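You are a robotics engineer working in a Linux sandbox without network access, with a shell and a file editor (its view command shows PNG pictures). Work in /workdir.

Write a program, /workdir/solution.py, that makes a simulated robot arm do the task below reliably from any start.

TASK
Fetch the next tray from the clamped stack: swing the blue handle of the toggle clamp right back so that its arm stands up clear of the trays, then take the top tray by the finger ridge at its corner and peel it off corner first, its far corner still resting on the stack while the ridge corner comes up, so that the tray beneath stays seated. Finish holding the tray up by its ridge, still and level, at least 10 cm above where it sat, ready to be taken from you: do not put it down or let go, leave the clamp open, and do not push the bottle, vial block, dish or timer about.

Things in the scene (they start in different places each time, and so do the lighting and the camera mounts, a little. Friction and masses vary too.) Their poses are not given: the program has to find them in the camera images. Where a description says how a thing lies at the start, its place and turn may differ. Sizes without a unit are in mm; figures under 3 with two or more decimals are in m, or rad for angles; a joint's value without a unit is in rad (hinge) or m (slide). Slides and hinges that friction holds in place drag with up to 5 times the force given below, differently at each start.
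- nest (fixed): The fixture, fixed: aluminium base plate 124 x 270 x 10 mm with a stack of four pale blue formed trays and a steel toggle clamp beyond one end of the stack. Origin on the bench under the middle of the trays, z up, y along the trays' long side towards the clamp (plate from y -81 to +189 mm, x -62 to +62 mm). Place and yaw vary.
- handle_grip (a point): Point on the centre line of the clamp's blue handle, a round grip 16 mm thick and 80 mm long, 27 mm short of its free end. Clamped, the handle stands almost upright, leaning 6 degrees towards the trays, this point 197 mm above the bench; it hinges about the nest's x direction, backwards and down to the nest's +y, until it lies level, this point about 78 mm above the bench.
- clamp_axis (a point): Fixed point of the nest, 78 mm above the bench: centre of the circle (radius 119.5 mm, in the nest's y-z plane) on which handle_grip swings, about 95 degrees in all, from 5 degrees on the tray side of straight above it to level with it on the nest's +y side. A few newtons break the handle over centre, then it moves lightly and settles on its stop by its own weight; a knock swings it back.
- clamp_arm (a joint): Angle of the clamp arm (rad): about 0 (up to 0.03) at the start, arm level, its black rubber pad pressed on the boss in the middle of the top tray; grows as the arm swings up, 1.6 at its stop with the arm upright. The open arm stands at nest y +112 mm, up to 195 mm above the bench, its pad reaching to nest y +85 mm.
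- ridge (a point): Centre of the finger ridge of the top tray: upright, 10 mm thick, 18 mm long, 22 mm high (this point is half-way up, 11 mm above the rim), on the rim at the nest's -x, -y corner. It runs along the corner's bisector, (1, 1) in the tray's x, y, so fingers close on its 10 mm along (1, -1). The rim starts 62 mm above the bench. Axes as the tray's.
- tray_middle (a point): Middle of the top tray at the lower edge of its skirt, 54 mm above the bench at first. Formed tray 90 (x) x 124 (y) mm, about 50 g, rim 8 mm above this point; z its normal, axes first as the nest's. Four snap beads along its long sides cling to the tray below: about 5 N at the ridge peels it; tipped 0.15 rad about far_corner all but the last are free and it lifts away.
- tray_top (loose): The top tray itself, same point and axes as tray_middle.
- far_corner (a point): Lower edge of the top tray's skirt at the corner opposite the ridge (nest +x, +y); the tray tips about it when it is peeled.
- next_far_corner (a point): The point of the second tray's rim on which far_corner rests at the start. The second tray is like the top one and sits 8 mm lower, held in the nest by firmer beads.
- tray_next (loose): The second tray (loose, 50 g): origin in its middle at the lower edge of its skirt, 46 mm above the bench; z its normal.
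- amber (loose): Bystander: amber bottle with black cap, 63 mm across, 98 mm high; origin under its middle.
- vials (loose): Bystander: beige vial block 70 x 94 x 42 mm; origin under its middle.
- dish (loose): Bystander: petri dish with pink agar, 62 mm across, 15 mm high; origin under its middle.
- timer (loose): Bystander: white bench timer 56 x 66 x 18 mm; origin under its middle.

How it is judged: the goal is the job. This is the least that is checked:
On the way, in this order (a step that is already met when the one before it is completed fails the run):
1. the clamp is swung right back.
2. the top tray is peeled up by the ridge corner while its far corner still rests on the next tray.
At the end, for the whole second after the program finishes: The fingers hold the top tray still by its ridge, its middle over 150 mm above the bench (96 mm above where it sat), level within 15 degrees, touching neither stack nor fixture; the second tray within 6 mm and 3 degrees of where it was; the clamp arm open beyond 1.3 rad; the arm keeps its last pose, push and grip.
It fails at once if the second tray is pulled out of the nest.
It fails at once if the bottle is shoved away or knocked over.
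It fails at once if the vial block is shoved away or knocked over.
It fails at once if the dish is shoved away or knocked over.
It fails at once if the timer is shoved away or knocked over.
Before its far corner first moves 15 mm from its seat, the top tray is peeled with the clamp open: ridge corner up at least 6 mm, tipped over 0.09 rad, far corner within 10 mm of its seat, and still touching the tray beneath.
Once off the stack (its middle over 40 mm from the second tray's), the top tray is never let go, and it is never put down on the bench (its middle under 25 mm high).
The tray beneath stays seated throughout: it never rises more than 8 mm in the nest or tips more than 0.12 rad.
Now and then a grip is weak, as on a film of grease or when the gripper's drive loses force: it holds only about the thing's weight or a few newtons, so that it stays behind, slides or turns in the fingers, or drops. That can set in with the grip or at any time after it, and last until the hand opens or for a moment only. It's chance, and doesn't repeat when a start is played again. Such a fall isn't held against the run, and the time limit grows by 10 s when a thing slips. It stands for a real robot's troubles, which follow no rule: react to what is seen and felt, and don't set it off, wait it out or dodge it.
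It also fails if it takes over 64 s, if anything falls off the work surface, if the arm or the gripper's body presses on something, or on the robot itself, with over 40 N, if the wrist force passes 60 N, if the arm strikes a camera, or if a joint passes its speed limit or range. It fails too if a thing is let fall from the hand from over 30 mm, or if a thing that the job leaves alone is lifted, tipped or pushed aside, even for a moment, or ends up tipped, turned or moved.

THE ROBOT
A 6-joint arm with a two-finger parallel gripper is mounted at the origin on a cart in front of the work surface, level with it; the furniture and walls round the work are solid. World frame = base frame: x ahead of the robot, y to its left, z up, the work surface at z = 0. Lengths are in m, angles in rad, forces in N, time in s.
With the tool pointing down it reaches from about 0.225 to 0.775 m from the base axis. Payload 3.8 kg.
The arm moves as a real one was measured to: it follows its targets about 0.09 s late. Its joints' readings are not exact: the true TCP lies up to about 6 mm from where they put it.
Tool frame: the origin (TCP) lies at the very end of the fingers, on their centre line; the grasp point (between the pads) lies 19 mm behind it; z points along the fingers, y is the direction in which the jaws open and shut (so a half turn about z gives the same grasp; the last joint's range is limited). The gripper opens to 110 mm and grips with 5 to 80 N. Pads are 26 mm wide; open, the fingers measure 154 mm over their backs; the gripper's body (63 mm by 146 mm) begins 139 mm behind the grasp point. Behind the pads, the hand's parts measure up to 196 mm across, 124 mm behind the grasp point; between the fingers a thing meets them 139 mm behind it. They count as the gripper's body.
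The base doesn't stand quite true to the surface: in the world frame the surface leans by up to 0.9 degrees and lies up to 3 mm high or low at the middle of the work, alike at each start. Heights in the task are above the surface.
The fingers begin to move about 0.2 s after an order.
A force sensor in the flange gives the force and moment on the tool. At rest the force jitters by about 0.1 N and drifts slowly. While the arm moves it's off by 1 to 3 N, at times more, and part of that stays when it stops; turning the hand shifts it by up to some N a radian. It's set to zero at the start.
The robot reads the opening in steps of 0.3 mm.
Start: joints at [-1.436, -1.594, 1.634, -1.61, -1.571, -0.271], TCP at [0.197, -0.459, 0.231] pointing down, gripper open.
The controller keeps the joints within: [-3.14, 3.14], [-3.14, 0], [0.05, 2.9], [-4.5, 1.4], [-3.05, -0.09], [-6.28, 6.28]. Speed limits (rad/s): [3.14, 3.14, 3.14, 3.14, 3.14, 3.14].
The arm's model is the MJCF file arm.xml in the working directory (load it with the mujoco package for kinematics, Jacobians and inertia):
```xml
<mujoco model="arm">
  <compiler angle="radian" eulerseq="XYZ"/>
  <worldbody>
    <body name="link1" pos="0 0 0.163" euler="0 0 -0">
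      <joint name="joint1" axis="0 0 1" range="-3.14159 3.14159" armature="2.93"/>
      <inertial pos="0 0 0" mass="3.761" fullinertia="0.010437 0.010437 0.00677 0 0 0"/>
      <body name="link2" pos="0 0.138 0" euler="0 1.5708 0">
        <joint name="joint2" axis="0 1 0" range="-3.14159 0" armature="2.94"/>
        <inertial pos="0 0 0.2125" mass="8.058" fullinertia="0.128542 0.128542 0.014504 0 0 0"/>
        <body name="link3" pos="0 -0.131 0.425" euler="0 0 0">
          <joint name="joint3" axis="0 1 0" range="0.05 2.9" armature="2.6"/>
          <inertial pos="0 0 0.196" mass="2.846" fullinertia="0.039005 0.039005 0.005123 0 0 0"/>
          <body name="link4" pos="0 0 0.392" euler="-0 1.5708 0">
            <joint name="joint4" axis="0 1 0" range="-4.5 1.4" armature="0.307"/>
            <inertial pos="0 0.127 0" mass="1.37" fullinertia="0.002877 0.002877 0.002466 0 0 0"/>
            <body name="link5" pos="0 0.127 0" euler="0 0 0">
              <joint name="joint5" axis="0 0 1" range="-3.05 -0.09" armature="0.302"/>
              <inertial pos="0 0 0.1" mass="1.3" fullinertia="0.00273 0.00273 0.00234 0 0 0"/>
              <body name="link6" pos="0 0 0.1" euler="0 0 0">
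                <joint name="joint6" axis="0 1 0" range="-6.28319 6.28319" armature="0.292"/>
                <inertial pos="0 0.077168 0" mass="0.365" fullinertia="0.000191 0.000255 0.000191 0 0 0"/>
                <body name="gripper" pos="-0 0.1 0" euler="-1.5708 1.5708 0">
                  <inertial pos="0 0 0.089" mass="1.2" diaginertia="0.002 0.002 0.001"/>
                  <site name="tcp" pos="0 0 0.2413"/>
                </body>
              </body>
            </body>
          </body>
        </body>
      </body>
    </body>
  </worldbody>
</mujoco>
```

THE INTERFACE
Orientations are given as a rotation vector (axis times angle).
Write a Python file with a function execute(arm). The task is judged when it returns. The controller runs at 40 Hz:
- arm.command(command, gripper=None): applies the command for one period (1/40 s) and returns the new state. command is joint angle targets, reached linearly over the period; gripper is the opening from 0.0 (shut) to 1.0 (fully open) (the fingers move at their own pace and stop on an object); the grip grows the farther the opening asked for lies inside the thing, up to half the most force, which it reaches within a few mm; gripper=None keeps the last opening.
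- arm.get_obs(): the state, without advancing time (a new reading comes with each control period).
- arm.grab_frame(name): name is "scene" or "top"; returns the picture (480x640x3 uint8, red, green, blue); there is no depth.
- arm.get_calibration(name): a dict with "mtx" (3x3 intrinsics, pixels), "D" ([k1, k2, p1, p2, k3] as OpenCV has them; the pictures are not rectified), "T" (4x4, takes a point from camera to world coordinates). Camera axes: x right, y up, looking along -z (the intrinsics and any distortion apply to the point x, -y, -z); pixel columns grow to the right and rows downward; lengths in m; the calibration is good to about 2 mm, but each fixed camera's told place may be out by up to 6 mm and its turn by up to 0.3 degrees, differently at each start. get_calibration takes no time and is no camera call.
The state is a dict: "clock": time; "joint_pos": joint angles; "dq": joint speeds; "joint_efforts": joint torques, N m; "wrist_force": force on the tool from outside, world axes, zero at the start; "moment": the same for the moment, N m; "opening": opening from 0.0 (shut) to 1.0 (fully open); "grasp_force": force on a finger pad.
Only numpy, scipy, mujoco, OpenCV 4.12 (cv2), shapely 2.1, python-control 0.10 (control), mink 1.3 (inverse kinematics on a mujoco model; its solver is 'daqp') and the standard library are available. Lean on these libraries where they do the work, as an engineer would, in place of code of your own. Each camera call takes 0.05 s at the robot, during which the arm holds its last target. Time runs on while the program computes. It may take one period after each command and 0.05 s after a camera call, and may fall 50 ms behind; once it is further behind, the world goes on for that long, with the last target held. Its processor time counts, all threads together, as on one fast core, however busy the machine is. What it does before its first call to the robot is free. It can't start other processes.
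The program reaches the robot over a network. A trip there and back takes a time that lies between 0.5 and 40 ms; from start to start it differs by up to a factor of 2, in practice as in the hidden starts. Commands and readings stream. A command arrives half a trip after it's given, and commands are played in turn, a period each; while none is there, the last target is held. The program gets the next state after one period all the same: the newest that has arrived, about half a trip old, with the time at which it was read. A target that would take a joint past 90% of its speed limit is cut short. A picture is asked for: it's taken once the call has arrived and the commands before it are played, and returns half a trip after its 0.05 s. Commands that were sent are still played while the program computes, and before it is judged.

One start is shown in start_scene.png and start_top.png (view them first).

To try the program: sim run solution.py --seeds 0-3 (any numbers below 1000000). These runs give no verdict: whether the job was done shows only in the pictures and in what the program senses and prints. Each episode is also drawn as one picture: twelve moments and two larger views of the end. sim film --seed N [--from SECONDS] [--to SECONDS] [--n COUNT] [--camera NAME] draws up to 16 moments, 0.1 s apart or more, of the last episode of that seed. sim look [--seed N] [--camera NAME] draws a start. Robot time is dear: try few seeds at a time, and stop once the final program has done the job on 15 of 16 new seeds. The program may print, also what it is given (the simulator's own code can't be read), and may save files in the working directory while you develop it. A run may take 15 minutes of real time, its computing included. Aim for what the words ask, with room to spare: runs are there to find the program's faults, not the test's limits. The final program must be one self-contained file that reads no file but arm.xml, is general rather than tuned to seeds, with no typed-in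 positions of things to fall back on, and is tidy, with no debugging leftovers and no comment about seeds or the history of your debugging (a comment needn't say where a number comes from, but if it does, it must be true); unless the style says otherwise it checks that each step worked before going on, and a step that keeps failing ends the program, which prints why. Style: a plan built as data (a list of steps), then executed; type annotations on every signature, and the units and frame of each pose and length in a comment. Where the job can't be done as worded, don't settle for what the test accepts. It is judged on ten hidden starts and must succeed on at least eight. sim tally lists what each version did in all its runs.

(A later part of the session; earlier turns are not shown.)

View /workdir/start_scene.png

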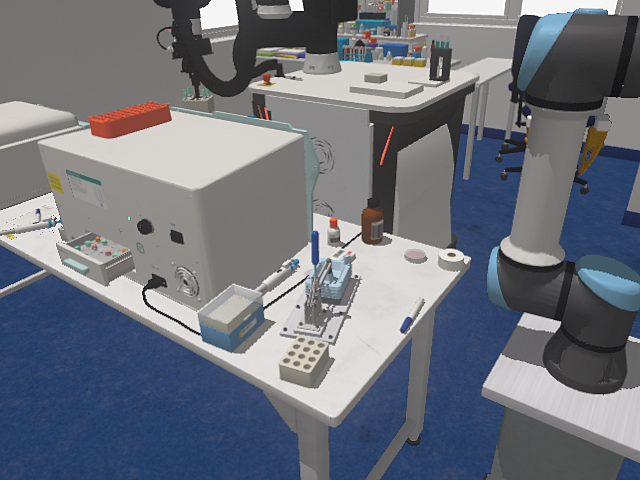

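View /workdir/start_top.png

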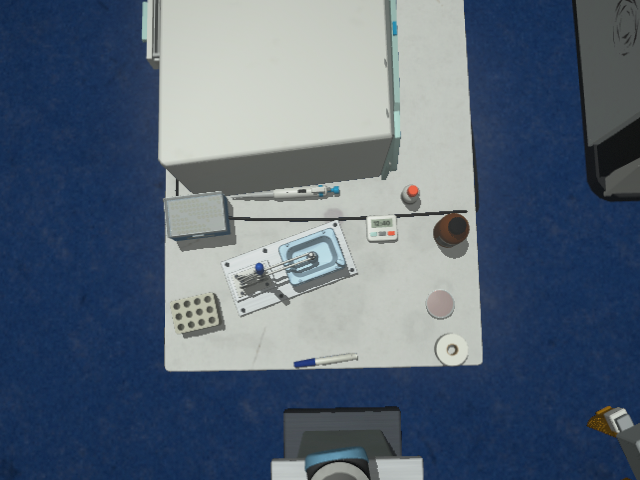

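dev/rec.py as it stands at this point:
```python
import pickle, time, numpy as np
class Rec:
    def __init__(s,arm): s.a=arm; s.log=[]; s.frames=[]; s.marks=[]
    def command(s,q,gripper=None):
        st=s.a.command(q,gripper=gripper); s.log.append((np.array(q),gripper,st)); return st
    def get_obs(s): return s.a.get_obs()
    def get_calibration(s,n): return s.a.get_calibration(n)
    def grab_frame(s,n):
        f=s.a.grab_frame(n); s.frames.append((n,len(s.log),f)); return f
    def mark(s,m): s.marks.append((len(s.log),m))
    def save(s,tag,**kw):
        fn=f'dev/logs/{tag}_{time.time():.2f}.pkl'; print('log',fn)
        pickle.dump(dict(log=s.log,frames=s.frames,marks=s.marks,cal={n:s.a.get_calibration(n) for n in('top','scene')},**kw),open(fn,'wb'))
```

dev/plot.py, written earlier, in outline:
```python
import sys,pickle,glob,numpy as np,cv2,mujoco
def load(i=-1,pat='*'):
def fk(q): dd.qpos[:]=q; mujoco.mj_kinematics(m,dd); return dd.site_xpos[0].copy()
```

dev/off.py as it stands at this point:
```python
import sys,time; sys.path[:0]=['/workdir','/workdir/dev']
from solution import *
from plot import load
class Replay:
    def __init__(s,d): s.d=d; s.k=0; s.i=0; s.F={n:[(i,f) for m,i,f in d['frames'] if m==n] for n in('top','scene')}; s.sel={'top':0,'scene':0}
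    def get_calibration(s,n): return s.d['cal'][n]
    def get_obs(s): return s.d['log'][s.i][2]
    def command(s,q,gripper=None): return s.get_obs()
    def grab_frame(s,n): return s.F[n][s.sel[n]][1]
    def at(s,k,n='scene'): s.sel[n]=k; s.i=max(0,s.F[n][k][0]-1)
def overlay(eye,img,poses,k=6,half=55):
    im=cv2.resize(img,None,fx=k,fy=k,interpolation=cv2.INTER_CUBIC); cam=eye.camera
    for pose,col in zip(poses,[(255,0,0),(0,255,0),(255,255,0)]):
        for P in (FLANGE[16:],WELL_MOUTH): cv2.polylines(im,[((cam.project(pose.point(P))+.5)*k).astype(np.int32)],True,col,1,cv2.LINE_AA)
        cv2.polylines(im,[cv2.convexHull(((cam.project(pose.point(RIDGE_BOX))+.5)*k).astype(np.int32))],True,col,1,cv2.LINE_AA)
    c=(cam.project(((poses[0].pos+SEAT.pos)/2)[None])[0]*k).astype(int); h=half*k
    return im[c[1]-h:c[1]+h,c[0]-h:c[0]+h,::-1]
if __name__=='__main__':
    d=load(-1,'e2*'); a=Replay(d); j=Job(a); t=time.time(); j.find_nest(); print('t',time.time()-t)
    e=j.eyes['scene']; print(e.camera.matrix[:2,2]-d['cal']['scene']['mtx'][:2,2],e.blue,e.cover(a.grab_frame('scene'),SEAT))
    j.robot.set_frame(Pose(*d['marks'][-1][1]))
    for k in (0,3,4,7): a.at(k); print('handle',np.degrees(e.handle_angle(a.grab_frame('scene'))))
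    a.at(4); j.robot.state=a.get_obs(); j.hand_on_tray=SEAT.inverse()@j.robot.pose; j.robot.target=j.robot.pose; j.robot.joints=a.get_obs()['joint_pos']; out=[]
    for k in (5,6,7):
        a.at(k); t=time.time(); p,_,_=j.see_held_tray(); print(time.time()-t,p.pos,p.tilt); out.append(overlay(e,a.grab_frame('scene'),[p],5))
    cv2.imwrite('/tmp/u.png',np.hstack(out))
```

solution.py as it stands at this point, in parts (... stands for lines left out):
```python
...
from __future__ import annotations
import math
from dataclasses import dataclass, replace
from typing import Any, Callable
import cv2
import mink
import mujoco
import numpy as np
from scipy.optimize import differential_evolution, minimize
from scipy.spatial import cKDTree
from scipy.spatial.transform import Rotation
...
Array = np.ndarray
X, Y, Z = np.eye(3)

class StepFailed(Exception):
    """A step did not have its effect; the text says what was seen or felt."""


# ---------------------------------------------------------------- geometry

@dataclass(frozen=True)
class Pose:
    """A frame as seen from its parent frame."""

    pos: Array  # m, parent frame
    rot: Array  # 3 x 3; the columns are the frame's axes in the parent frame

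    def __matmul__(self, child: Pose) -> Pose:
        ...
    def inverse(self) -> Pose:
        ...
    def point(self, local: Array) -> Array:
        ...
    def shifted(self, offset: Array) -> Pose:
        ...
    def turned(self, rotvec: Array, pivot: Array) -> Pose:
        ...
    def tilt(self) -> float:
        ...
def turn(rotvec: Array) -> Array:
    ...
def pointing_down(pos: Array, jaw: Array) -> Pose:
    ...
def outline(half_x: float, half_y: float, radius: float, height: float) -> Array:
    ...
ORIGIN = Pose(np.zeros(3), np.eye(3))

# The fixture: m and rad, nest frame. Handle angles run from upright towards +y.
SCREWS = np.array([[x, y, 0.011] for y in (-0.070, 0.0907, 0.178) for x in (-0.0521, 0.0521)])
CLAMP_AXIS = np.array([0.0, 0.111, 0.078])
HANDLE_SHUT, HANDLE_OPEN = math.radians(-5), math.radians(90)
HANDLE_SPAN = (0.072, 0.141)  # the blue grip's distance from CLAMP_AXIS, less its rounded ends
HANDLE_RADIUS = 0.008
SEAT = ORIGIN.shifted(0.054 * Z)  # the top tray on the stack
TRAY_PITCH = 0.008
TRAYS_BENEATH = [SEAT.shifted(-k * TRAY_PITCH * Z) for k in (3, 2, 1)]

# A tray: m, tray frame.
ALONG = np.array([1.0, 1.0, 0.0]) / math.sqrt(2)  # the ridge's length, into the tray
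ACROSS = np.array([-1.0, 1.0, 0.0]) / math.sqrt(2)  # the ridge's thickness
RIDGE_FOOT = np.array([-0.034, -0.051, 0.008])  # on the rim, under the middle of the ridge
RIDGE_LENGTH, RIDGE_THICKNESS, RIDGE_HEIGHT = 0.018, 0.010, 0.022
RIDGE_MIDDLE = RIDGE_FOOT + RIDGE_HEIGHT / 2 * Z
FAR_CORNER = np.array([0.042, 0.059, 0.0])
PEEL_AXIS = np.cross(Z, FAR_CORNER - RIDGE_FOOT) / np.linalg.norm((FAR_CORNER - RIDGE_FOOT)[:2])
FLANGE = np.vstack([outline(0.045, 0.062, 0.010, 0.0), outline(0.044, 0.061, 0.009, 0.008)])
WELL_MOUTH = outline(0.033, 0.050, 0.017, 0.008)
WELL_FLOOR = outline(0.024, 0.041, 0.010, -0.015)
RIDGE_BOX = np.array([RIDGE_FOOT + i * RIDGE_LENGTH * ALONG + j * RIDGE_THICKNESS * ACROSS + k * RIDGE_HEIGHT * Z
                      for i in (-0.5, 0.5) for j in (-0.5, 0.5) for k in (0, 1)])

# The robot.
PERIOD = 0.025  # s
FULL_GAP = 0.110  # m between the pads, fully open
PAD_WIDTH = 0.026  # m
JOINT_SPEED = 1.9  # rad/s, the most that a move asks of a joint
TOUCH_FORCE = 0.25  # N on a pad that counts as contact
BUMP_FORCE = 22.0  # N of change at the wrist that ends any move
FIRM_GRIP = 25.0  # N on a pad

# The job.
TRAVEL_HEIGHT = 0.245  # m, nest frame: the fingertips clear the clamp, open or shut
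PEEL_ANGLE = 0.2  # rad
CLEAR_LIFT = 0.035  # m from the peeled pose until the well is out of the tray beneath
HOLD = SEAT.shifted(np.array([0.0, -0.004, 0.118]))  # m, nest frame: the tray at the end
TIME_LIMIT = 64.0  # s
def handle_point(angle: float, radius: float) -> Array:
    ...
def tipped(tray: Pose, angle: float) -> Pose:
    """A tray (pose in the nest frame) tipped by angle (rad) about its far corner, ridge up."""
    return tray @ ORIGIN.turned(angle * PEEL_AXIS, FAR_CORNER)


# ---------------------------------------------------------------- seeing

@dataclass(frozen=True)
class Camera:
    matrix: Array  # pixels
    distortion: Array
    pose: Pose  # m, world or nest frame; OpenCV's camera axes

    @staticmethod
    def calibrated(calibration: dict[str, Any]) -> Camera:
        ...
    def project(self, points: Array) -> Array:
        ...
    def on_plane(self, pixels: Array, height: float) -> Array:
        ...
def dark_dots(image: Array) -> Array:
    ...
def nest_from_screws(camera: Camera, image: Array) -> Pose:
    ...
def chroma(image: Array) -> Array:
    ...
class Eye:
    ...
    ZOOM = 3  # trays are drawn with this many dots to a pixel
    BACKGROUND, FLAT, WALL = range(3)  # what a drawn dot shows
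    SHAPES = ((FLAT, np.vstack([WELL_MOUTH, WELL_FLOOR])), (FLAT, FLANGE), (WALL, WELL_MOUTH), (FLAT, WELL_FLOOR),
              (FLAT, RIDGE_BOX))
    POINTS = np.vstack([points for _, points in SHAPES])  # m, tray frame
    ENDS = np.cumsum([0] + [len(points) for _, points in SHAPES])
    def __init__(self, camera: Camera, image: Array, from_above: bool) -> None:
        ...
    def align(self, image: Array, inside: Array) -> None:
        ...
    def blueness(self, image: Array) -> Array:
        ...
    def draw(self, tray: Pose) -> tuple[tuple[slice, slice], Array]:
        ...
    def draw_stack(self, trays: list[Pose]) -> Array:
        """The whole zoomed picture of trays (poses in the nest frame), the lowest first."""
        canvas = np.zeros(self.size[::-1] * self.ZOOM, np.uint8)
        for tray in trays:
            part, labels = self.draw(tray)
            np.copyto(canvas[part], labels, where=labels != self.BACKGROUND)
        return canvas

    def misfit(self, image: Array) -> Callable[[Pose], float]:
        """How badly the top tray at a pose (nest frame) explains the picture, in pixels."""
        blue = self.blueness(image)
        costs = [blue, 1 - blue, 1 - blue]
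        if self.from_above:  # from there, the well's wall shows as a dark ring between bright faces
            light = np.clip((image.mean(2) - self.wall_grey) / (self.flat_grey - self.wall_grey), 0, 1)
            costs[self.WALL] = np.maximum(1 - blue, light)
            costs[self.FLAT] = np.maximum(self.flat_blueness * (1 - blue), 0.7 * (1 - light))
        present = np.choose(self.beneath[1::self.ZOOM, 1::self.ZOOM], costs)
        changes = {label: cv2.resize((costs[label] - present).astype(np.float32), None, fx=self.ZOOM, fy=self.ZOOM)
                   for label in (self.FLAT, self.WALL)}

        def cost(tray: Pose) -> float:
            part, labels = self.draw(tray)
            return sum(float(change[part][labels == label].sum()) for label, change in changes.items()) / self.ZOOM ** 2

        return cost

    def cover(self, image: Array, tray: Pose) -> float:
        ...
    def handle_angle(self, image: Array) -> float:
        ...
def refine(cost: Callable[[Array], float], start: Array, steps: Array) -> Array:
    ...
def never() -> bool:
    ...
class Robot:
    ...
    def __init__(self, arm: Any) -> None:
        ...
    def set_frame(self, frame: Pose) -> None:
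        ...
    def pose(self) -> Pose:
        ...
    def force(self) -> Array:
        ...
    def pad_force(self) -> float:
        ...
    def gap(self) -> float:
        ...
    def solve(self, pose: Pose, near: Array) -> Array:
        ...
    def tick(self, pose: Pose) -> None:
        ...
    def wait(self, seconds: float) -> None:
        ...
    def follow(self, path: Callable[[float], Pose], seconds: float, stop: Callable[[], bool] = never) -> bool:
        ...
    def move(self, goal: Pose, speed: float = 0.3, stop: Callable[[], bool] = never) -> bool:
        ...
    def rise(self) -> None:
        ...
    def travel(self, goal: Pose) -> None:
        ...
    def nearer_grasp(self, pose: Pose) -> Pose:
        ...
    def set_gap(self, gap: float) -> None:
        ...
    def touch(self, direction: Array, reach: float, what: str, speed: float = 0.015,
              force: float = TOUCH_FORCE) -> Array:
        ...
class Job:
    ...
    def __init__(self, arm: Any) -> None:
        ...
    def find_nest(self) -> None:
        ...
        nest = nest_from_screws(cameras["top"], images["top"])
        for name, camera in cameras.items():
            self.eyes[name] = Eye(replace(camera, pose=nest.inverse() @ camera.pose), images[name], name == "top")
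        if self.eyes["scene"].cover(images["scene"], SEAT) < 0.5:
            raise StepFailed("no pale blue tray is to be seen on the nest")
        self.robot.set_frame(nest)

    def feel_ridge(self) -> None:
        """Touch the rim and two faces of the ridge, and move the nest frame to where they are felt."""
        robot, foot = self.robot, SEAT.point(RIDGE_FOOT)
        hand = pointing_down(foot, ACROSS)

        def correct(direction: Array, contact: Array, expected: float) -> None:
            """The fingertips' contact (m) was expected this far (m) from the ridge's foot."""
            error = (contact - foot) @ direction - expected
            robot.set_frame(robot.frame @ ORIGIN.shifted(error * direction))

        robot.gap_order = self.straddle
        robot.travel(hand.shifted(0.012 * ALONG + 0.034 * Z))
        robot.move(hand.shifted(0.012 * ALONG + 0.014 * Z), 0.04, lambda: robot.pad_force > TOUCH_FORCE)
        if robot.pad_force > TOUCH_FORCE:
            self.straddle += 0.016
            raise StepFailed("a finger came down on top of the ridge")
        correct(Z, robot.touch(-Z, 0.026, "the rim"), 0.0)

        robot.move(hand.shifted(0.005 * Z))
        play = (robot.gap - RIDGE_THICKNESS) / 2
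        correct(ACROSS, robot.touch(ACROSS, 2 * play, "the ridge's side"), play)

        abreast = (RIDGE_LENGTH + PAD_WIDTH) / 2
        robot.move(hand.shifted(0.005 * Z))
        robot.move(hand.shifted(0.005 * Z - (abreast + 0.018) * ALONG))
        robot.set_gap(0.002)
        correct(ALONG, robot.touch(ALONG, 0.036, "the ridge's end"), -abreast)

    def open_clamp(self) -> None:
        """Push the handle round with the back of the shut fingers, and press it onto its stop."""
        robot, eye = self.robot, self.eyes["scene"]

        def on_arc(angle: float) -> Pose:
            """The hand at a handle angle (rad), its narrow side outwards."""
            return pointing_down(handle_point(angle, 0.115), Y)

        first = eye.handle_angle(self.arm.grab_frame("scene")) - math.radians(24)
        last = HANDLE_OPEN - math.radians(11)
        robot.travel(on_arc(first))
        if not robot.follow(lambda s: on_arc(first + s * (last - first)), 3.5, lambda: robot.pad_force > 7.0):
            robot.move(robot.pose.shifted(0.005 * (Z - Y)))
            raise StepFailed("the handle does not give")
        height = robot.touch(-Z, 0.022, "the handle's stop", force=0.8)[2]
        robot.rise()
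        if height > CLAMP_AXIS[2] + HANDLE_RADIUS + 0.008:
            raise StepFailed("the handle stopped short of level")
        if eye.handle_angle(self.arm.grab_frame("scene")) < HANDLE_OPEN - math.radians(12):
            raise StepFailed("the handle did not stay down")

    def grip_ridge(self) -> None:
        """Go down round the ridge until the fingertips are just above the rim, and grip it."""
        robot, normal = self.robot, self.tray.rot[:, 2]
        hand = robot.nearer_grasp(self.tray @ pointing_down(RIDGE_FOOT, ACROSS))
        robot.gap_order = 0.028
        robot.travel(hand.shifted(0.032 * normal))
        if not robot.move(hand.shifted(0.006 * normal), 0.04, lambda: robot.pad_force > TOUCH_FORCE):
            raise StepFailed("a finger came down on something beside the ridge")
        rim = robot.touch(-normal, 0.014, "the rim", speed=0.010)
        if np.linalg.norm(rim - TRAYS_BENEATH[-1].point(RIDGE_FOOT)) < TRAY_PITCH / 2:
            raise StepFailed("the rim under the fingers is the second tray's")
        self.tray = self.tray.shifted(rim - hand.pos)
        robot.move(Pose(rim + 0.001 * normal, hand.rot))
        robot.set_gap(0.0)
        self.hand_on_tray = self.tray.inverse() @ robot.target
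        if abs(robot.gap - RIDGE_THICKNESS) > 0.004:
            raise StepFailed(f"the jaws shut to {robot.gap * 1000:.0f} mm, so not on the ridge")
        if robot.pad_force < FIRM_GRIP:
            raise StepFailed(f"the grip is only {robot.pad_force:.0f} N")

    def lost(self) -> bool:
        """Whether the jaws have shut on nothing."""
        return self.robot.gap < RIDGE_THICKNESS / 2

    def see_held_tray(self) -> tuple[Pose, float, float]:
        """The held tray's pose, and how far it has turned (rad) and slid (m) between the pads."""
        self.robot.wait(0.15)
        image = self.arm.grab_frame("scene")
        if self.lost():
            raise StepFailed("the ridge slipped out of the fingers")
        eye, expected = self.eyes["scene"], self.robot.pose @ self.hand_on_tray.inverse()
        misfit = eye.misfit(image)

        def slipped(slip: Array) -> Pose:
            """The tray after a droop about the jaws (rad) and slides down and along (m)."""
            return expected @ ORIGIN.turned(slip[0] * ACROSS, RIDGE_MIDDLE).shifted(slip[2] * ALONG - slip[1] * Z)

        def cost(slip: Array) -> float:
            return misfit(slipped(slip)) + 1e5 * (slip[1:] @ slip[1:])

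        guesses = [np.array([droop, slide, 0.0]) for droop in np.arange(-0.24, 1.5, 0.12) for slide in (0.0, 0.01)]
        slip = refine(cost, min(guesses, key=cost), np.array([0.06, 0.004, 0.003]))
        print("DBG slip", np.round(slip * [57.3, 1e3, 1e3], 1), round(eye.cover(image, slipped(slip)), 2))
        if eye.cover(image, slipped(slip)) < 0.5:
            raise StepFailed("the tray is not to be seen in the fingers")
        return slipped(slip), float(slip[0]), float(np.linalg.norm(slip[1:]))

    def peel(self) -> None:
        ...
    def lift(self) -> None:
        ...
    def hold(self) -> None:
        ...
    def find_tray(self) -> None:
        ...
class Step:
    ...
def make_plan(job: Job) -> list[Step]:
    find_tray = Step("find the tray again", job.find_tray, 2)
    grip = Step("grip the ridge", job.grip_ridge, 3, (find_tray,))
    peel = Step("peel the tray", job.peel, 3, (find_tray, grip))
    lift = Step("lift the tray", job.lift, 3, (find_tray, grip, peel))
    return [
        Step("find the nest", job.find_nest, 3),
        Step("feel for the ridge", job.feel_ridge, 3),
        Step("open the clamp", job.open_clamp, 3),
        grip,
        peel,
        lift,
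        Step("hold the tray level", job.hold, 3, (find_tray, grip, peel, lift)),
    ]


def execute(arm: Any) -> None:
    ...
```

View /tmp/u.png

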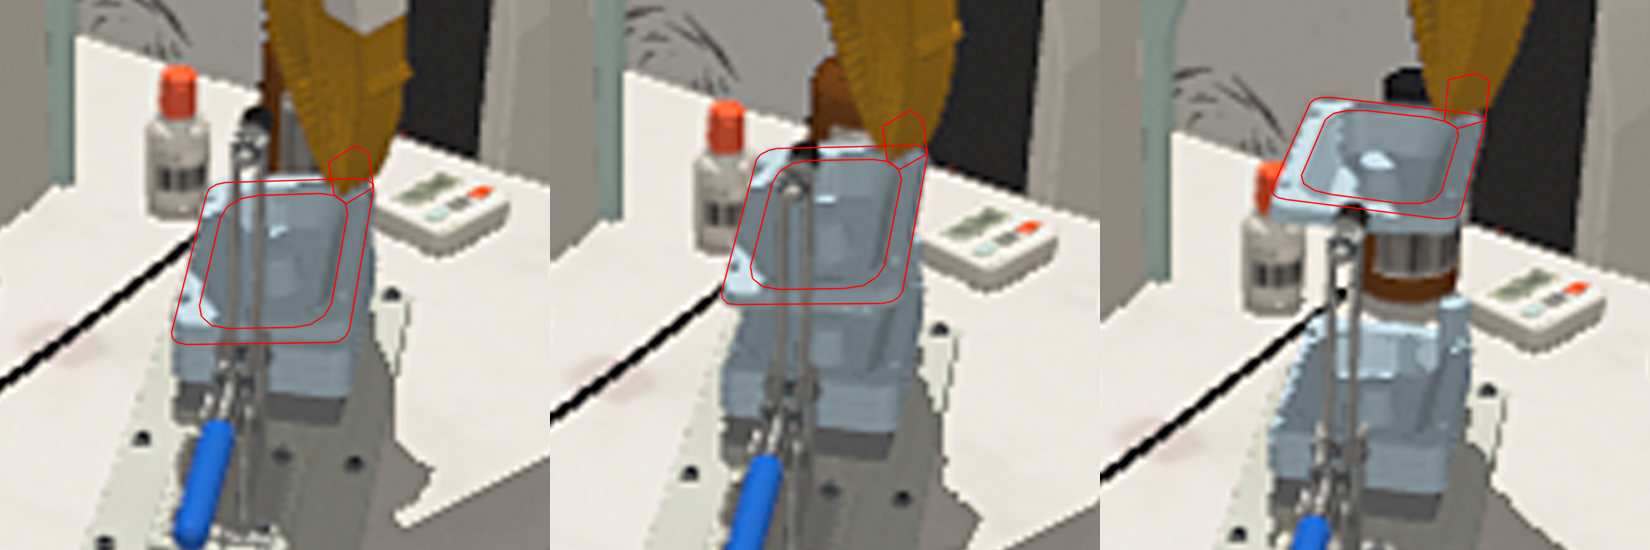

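```bash
cd /workdir && python - <<'E'
s=open('solution.py').read()
s=s.replace('''SEAT = ORIGIN.shifted(0.054 * Z)''','''OPEN_ARM = np.array([[x, y, z] for x in (-0.008, 0.008) for y in (0.104, 0.118) for z in (0.078, 0.195)])
OPEN_PAD = np.array([[x, y, z] for x in (-0.008, 0.008) for y in (0.085, 0.118) for z in (0.178, 0.197)])
SEAT = ORIGIN.shifted(0.054 * Z)''')
s=s.replace('''JOINT_SPEED =''','''FINGERS = np.array([[i * x, j * y, z] for x, y, z in ((0.014, 0.009, 0.0), (0.018, 0.030, -0.05))
                    for i in (-1, 1) for j in (-1, 1)])  # m, tool frame: their hull when on the ridge
JOINT_SPEED =''')
s=s.replace('''    def misfit(self, image: Array) -> Callable[[Pose], float]:
        """How badly the top tray at a pose (nest frame) explains the picture, in pixels."""
''','''    def unhidden(self, screens: list[Array]) -> Array:
        """Per pixel, whether it lies clear of the hulls of these sets of points (m, nest frame)."""
        clear = np.ones(self.size[::-1], np.uint8)
        for points in screens:
            cv2.fillConvexPoly(clear, cv2.convexHull(np.rint(self.camera.project(points)).astype(np.int32)), 0)
        return clear > 0

    def misfit(self, image: Array, screens: list[Array]) -> Callable[[Pose], float]:
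        """How badly (in pixels) the top tray at a pose (nest frame) explains the unhidden picture."""
''')
s=s.replace('''        changes = {label: cv2.resize((costs[label] - present).astype(np.float32), None, fx=self.ZOOM, fy=self.ZOOM)
''','''        clear = self.unhidden(screens)
        changes = {label: cv2.resize(np.float32((costs[label] - present) * clear), None, fx=self.ZOOM, fy=self.ZOOM)
''')
s=s.replace("misfit = eye.misfit(image)","misfit = eye.misfit(image, [OPEN_ARM, OPEN_PAD, self.robot.pose.point(FINGERS)])")
open('solution.py','w').write(s)
E
python dev/off.py
cat > dev/run.py <<'E'
import sys; sys.path[:0]=['/workdir','/workdir/dev']
import solution as S
from rec import Rec
def execute(a):
    arm=Rec(a); jobs=[]
    mp=S.make_plan
    def plan(job):
        jobs.append(job)
        for n in ('feel_ridge','open_clamp','grip_ridge','peel','lift','hold','find_tray'):
            def w(f=getattr(job,n),n=n):
                arm.mark(n); f()
            setattr(job,n,w)
        return mp(job)
    S.make_plan=plan
    try: S.execute(arm)
    finally:
        f=jobs[0].robot.frame; arm.save('run',frame=(f.pos,f.rot))
E
sim run dev/run.py --seeds 2-5
```

```text
t 0.11046266555786133
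[-1.2 -0.6] [0.12124014 0.20405674] 0.7289570569992065
handle -3.7499999999999996
handle 87.5
handle 87.5
handle 87.5
DBG slip [ 6.  -0.9  2.4] 0.8
0.08232760429382324 [0.00028942 0.00044322 0.06308626] 0.30338158693376704
DBG slip [ 2.   1.6 -0.7] 0.78
0.08577537536621094 [-0.00050746 -0.00030845  0.10492748] 0.23389494073703715
DBG slip [-0.7  2.4 -1.5] 0.84
0.08941245079040527 [-0.00087394 -0.00086669  0.17220319] 0.011704671434793966
seed 2: ran (29.19 s, 0.18 s of it while the program computed)
  peaks (forces smoothed over 0.04 s; joint_speed as a share of its limit): {'wrist_N': 8.77, 'joint_speed': 0.58}
  printed:
      0.3 s  find the nest: done
     10.0 s  feel for the ridge: done
     18.2 s  open the clamp: done
     23.2 s  grip the ridge: done
    DBG slip [0.9 0.1 0.3] 0.89
     25.7 s  peel the tray: done
     27.6 s  lift the tray: done
    DBG slip [-1.   1.  -0.6] 0.87
    DBG hold [-0.00018751 -0.00435062  0.17198835] 0.016841516298516594
     27.8 s  hold the tray level: done
    log dev/logs/run_1799218389.03.pkl
seed 3: ran (29.82 s, 0.22 s of it while the program computed)
  peaks (forces smoothed over 0.04 s; joint_speed as a share of its limit): {'wrist_N': 7.4, 'joint_speed': 0.58}
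  printed:
      0.3 s  find the nest: done
     10.7 s  feel for the ridge: done
     18.9 s  open the clamp: done
     23.8 s  grip the ridge: done
    DBG slip [0.6 1.3 0.7] 0.92
     26.3 s  peel the tray: done
     28.2 s  lift the tray: done
    DBG slip [ 1.  -1.8  0.1] 0.86
    DBG hold [-1.12925594e-04 -4.30274260e-03  1.72759963e-01] 0.01734041207824816
     28.4 s  hold the tray level: done
    log dev/logs/run_1799218385.78.pkl
seed 4: ran (28.97 s, 0.19 s of it while the program computed)
  peaks (forces smoothed over 0.04 s; joint_speed as a share of its limit): {'wrist_N': 6.27, 'joint_speed': 0.57}
  printed:
      0.3 s  find the nest: done
      9.8 s  feel for the ridge: done
     18.0 s  open the clamp: done
     23.0 s  grip the ridge: done
    DBG slip [0.5 1.2 1.9] 0.91
     25.5 s  peel the tray: done
     27.4 s  lift the tray: done
    DBG slip [ 1.1 -1.8  1.7] 0.87
    DBG hold [ 0.00095372 -0.00322152  0.17266678] 0.020094911961434675
     27.6 s  hold the tray level: done
    log dev/logs/run_1799218386.71.pkl
seed 5: ran (29.12 s, 0.19 s of it while the program computed)
  peaks (forces smoothed over 0.04 s; joint_speed as a share of its limit): {'wrist_N': 7.79, 'joint_speed': 0.56}
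  printed:
      0.3 s  find the nest: done
     10.0 s  feel for the ridge: done
     18.2 s  open the clamp: done
     23.2 s  grip the ridge: done
    DBG slip [-0.2  2.1 -0.1] 0.91
     25.6 s  peel the tray: done
     27.5 s  lift the tray: done
    DBG slip [ 1.7 -2.   0.9] 0.86
    DBG hold [ 0.00027029 -0.00389311  0.17230958] 0.029340306666751425
     27.8 s  hold the tray level: done
    log dev/logs/run_1799218386.76.pkl
seed 2 drawn, picture: /workdir/pics/film_9_2.png
seed 3 drawn, picture: /workdir/pics/film_9_3.png
seed 4 drawn, picture: /workdir/pics/film_9_4.png
seed 5 drawn, picture: /workdir/pics/film_9_5.png
4 run
```

View /workdir/pics/film_9_5.png

```bash
cd /workdir && python dev/plot.py -2 3 28; sim tally
```

View /tmp/t.png

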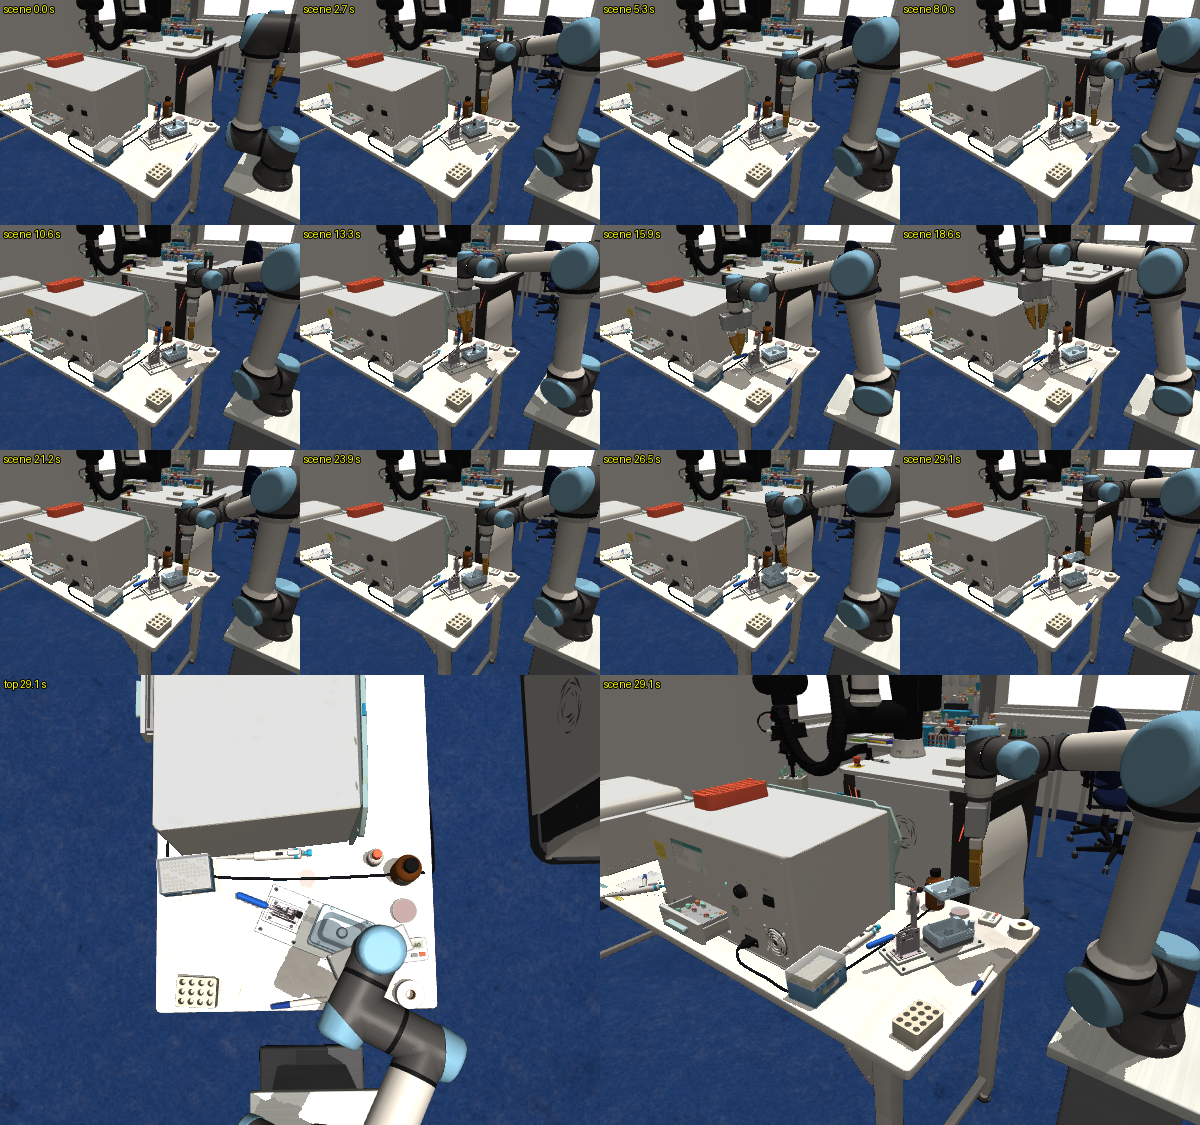

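```text
version 1, dev/probe.py: 2 runs, on seeds 0-1; peak wrist force 0 N, highest fall 0 mm, largest shift of a thing to be left alone 0 mm
version 2, dev/e1.py: 1 runs, on seeds 0; peak wrist force 8 N, highest fall 0 mm, largest shift of a thing to be left alone 0 mm
version 3, dev/e2.py: 2 runs, on seeds 1; peak wrist force 10 N, highest fall 0 mm, largest shift of a thing to be left alone 1 mm
version 4, dev/run.py: 4 runs, on seeds 2-5; peak wrist force 9 N, highest fall 0 mm, largest shift of a thing to be left alone 0 mm
The program as it stands hasn't run.
```

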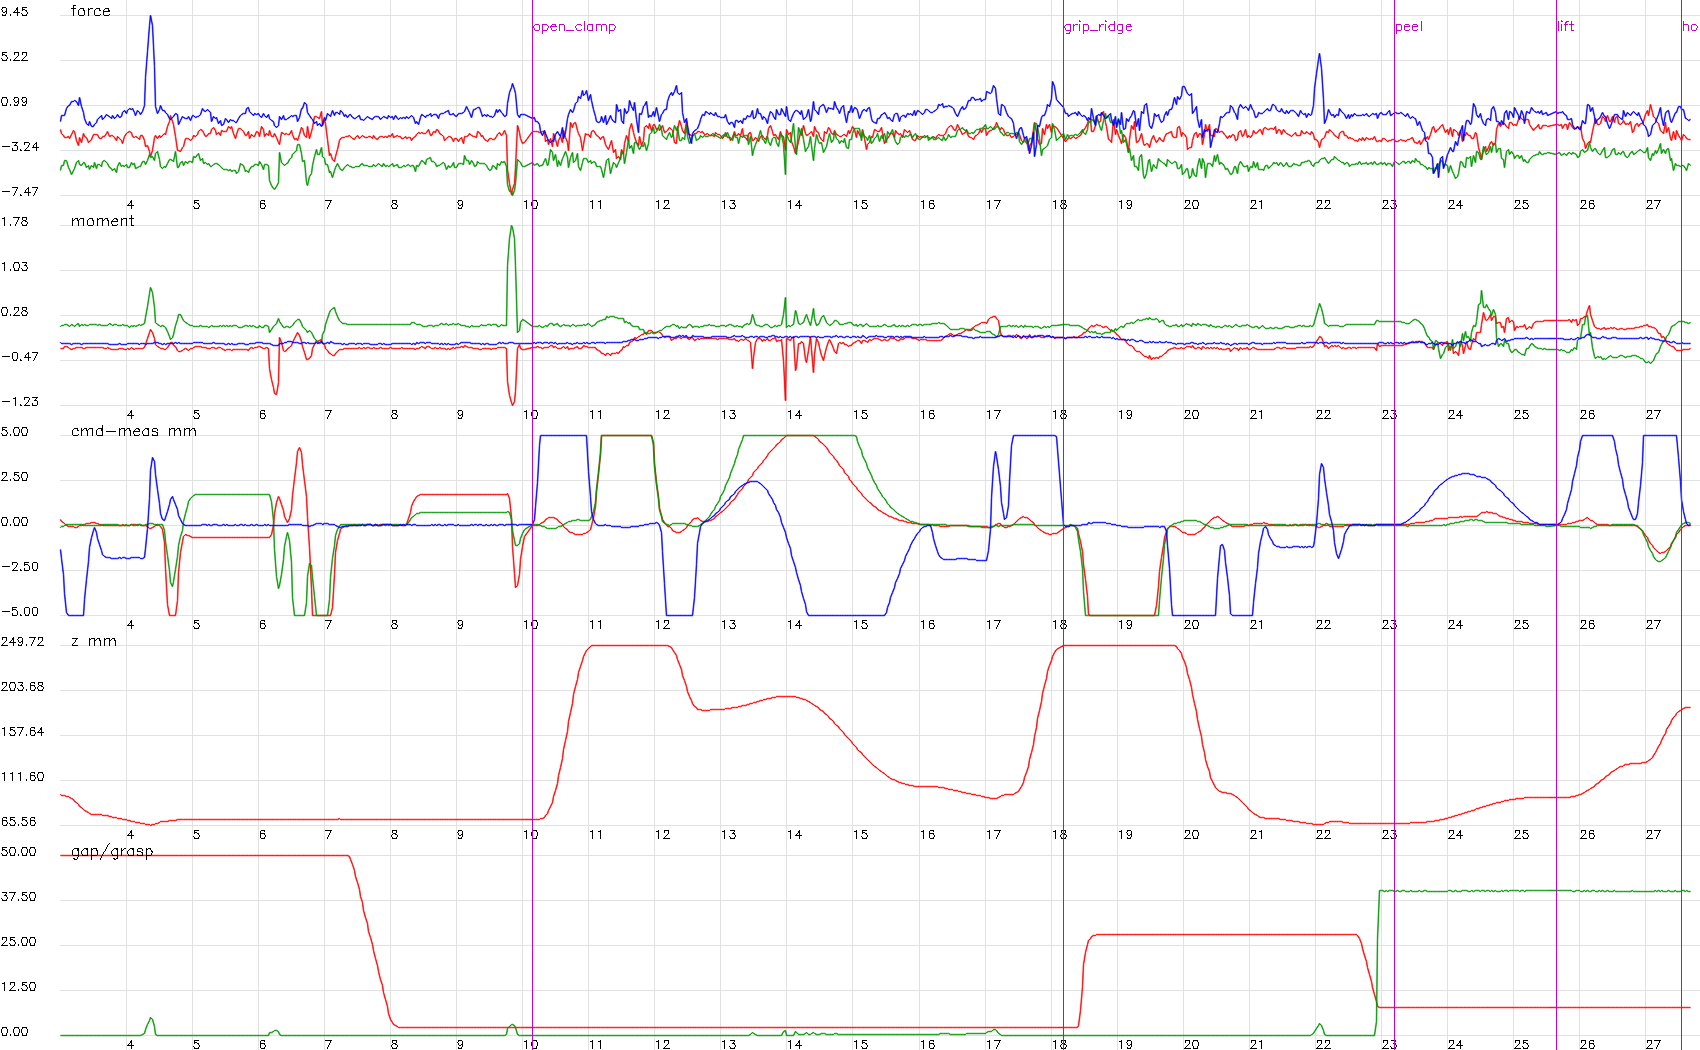

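```bash
cd /workdir && python - <<'E'
s=open('solution.py').read()
a=s.index("    def see_held_tray"); b=s.index("@dataclass(frozen=True)\nclass Step")
s=s[:a]+'''    def watch_hand(self) -> tuple[Array, Callable[[Pose], float]]:
        """A side view of the tray in the hand, and how badly any pose of the tray explains it."""
        self.robot.wait(0.15)
        image = self.arm.grab_frame("scene")
        if self.lost():
            raise StepFailed("the ridge slipped out of the fingers")
        return image, self.eyes["scene"].misfit(image, [OPEN_ARM, OPEN_PAD, self.robot.pose.point(FINGERS)])

    def see_held_tray(self) -> Pose:
        """The pose of the held tray, which may have turned or slid between the pads."""
        image, misfit = self.watch_hand()
        expected = self.robot.pose @ self.hand_on_tray.inverse()

        def slipped(slip: Array) -> Pose:
            """The tray after a droop about the jaws (rad) and slides down and inwards (m)."""
            return expected @ ORIGIN.turned(slip[0] * ACROSS, RIDGE_MIDDLE).shifted(slip[2] * ALONG - slip[1] * Z)

        def cost(slip: Array) -> float:
            return misfit(slipped(slip)) + 1e5 * (slip[1:] @ slip[1:])

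        guesses = [np.array([droop, slide, 0.0]) for droop in np.arange(-0.24, 1.5, 0.12) for slide in (0.0, 0.01)]
        slip = refine(cost, min(guesses, key=cost), np.array([0.06, 0.004, 0.003]))
        tray = slipped(slip)
        print("DBG slip", np.round(slip * [57.3, 1e3, 1e3], 1), round(self.eyes["scene"].cover(image, tray), 2))
        if self.eyes["scene"].cover(image, tray) < 0.5:
            raise StepFailed("the tray is not to be seen in the fingers")
        return tray

    def lay_down(self, place: Pose) -> None:
        """Undo the peel, stopping as soon as the tray bears on what is under it at place."""
        robot, free = self.robot, self.robot.force
        robot.follow(lambda s: tipped(place, (1 - s) * PEEL_ANGLE) @ self.hand_on_tray, 1.8,
                     lambda: (robot.force - free)[2] > 6.0)

    def peel(self) -> None:
        """Tip the tray about its far corner, and see that it came with the fingers."""
        robot = self.robot
        robot.follow(lambda s: tipped(self.tray, s * PEEL_ANGLE) @ self.hand_on_tray, 2.2, self.lost)
        _, misfit = self.watch_hand()
        angle = min(np.linspace(0, 1.25 * PEEL_ANGLE, 26), key=lambda a: misfit(tipped(self.tray, a)))
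        print("DBG peel", angle)
        if angle < 0.7 * PEEL_ANGLE or robot.pad_force < FIRM_GRIP:
            self.lay_down(self.tray)
            raise StepFailed(f"the grip gave: {robot.pad_force:.0f} N, and the tray tipped {angle:.2f} rad")

    def lift(self) -> None:
        """Draw the tipped tray straight up out of the one beneath, then raise and level it."""
        robot = self.robot
        if not (robot.move(robot.target.shifted(CLEAR_LIFT * Z), 0.03, self.lost)
                and robot.move(HOLD @ self.hand_on_tray, 0.08, self.lost)):
            raise StepFailed("the tray slipped out of the fingers")

    def hold(self) -> None:
        """See that the tray is high, level and still, making up for any slip in the fingers."""
        robot = self.robot
        for _ in range(3):
            tray = self.see_held_tray()
            if tray.tilt < math.radians(7) and tray.pos[2] > HOLD.pos[2] - 0.010:
                robot.wait(0.2)
                if np.linalg.norm(self.see_held_tray().pos - tray.pos) < 0.003:
                    print(f"The tray is {(tray.pos - SEAT.pos)[2] * 1000:.0f} mm above its seat, "
                          f"{math.degrees(tray.tilt):.0f} deg off level, gripped with {robot.pad_force:.0f} N.")
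                    return
            else:
                self.hand_on_tray = tray.inverse() @ robot.pose
                robot.move(HOLD @ self.hand_on_tray, 0.05, self.lost)
        raise StepFailed("the tray keeps slipping in the fingers")

    def find_tray(self) -> None:
        """Take the hand out of the way and find where the top tray has come to lie."""
        robot = self.robot
        robot.set_gap(0.028)
        robot.rise()
        robot.move(Pose(robot.frame.inverse().point(self.start.pos), pointing_down(Z, ACROSS).rot))
        robot.wait(0.2)
        images = {name: self.arm.grab_frame(name) for name in self.eyes}
        self.tray = SEAT


'''+s[b:]
open('solution.py','w').write(s)
import sys; sys.path.insert(0,'dev')
from plot import *
d=load()
for q,g,st in d['log']:
    if g<0.2 and st['clock']>22 and 0<st['grasp_force']<39.5: print(st['clock'],g*110,st['opening']*110,st['grasp_force'])
E
cat > dev/inject.py <<'E'
"""Test wrapper: loosens the grip by overriding the gripper order, to exercise the recovery."""
import sys; sys.path[:0]=['/workdir','/workdir/dev']
import solution as S, numpy as np, json
from rec import Rec
class Stop(Exception): pass
class Weak(Rec):
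    def setup(s,cfg): s.cfg=cfg; s.t0=None; s.done=False; s.order=cfg['gap']; s.empty=0
    def mark(s,m):
        super().mark(m)
        if m==s.cfg['step'] and s.t0 is None: s.t0=s.a.get_obs()['clock']+s.cfg['after']
    def command(s,q,gripper=None):
        o=s.a.get_obs()
        if s.t0 is not None and not s.done and o['clock']>s.t0:
            if gripper>0.1 or o['clock']>s.t0+s.cfg['dur']: s.done=True
            else:
                s.empty=s.empty+1 if o['grasp_force']<0.02 else 0
                if s.empty>s.cfg.get('n',8): s.done=True
                gripper=s.order/110
        return super().command(q,gripper)
def execute(a):
    arm=Weak(a); jobs=[]
    allc=json.load(open('/workdir/dev/inject.json'))
    key='%.4f'%a.get_calibration('top')['T'][0,3]
    arm.setup(allc.get(key,allc['default'])); print(key,arm.cfg)
    mp=S.make_plan
    def plan(job):
        jobs.append(job)
        for n in ('feel_ridge','open_clamp','grip_ridge','peel','lift','hold','find_tray'):
            def w(f=getattr(job,n),n=n):
                arm.mark(n); f()
                if n==arm.cfg.get('end'): raise Stop
            setattr(job,n,w)
        return mp(job)
    S.make_plan=plan
    try: S.execute(arm)
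    except Stop: pass
    finally:
        f=jobs[0].robot.frame; arm.save('inj',frame=(f.pos,f.rot))
E
```

```text
22.9833 0.0 9.333574660633484 3.752855211496353
23.0083 0.0 7.875203619909503 27.055656535922026
```

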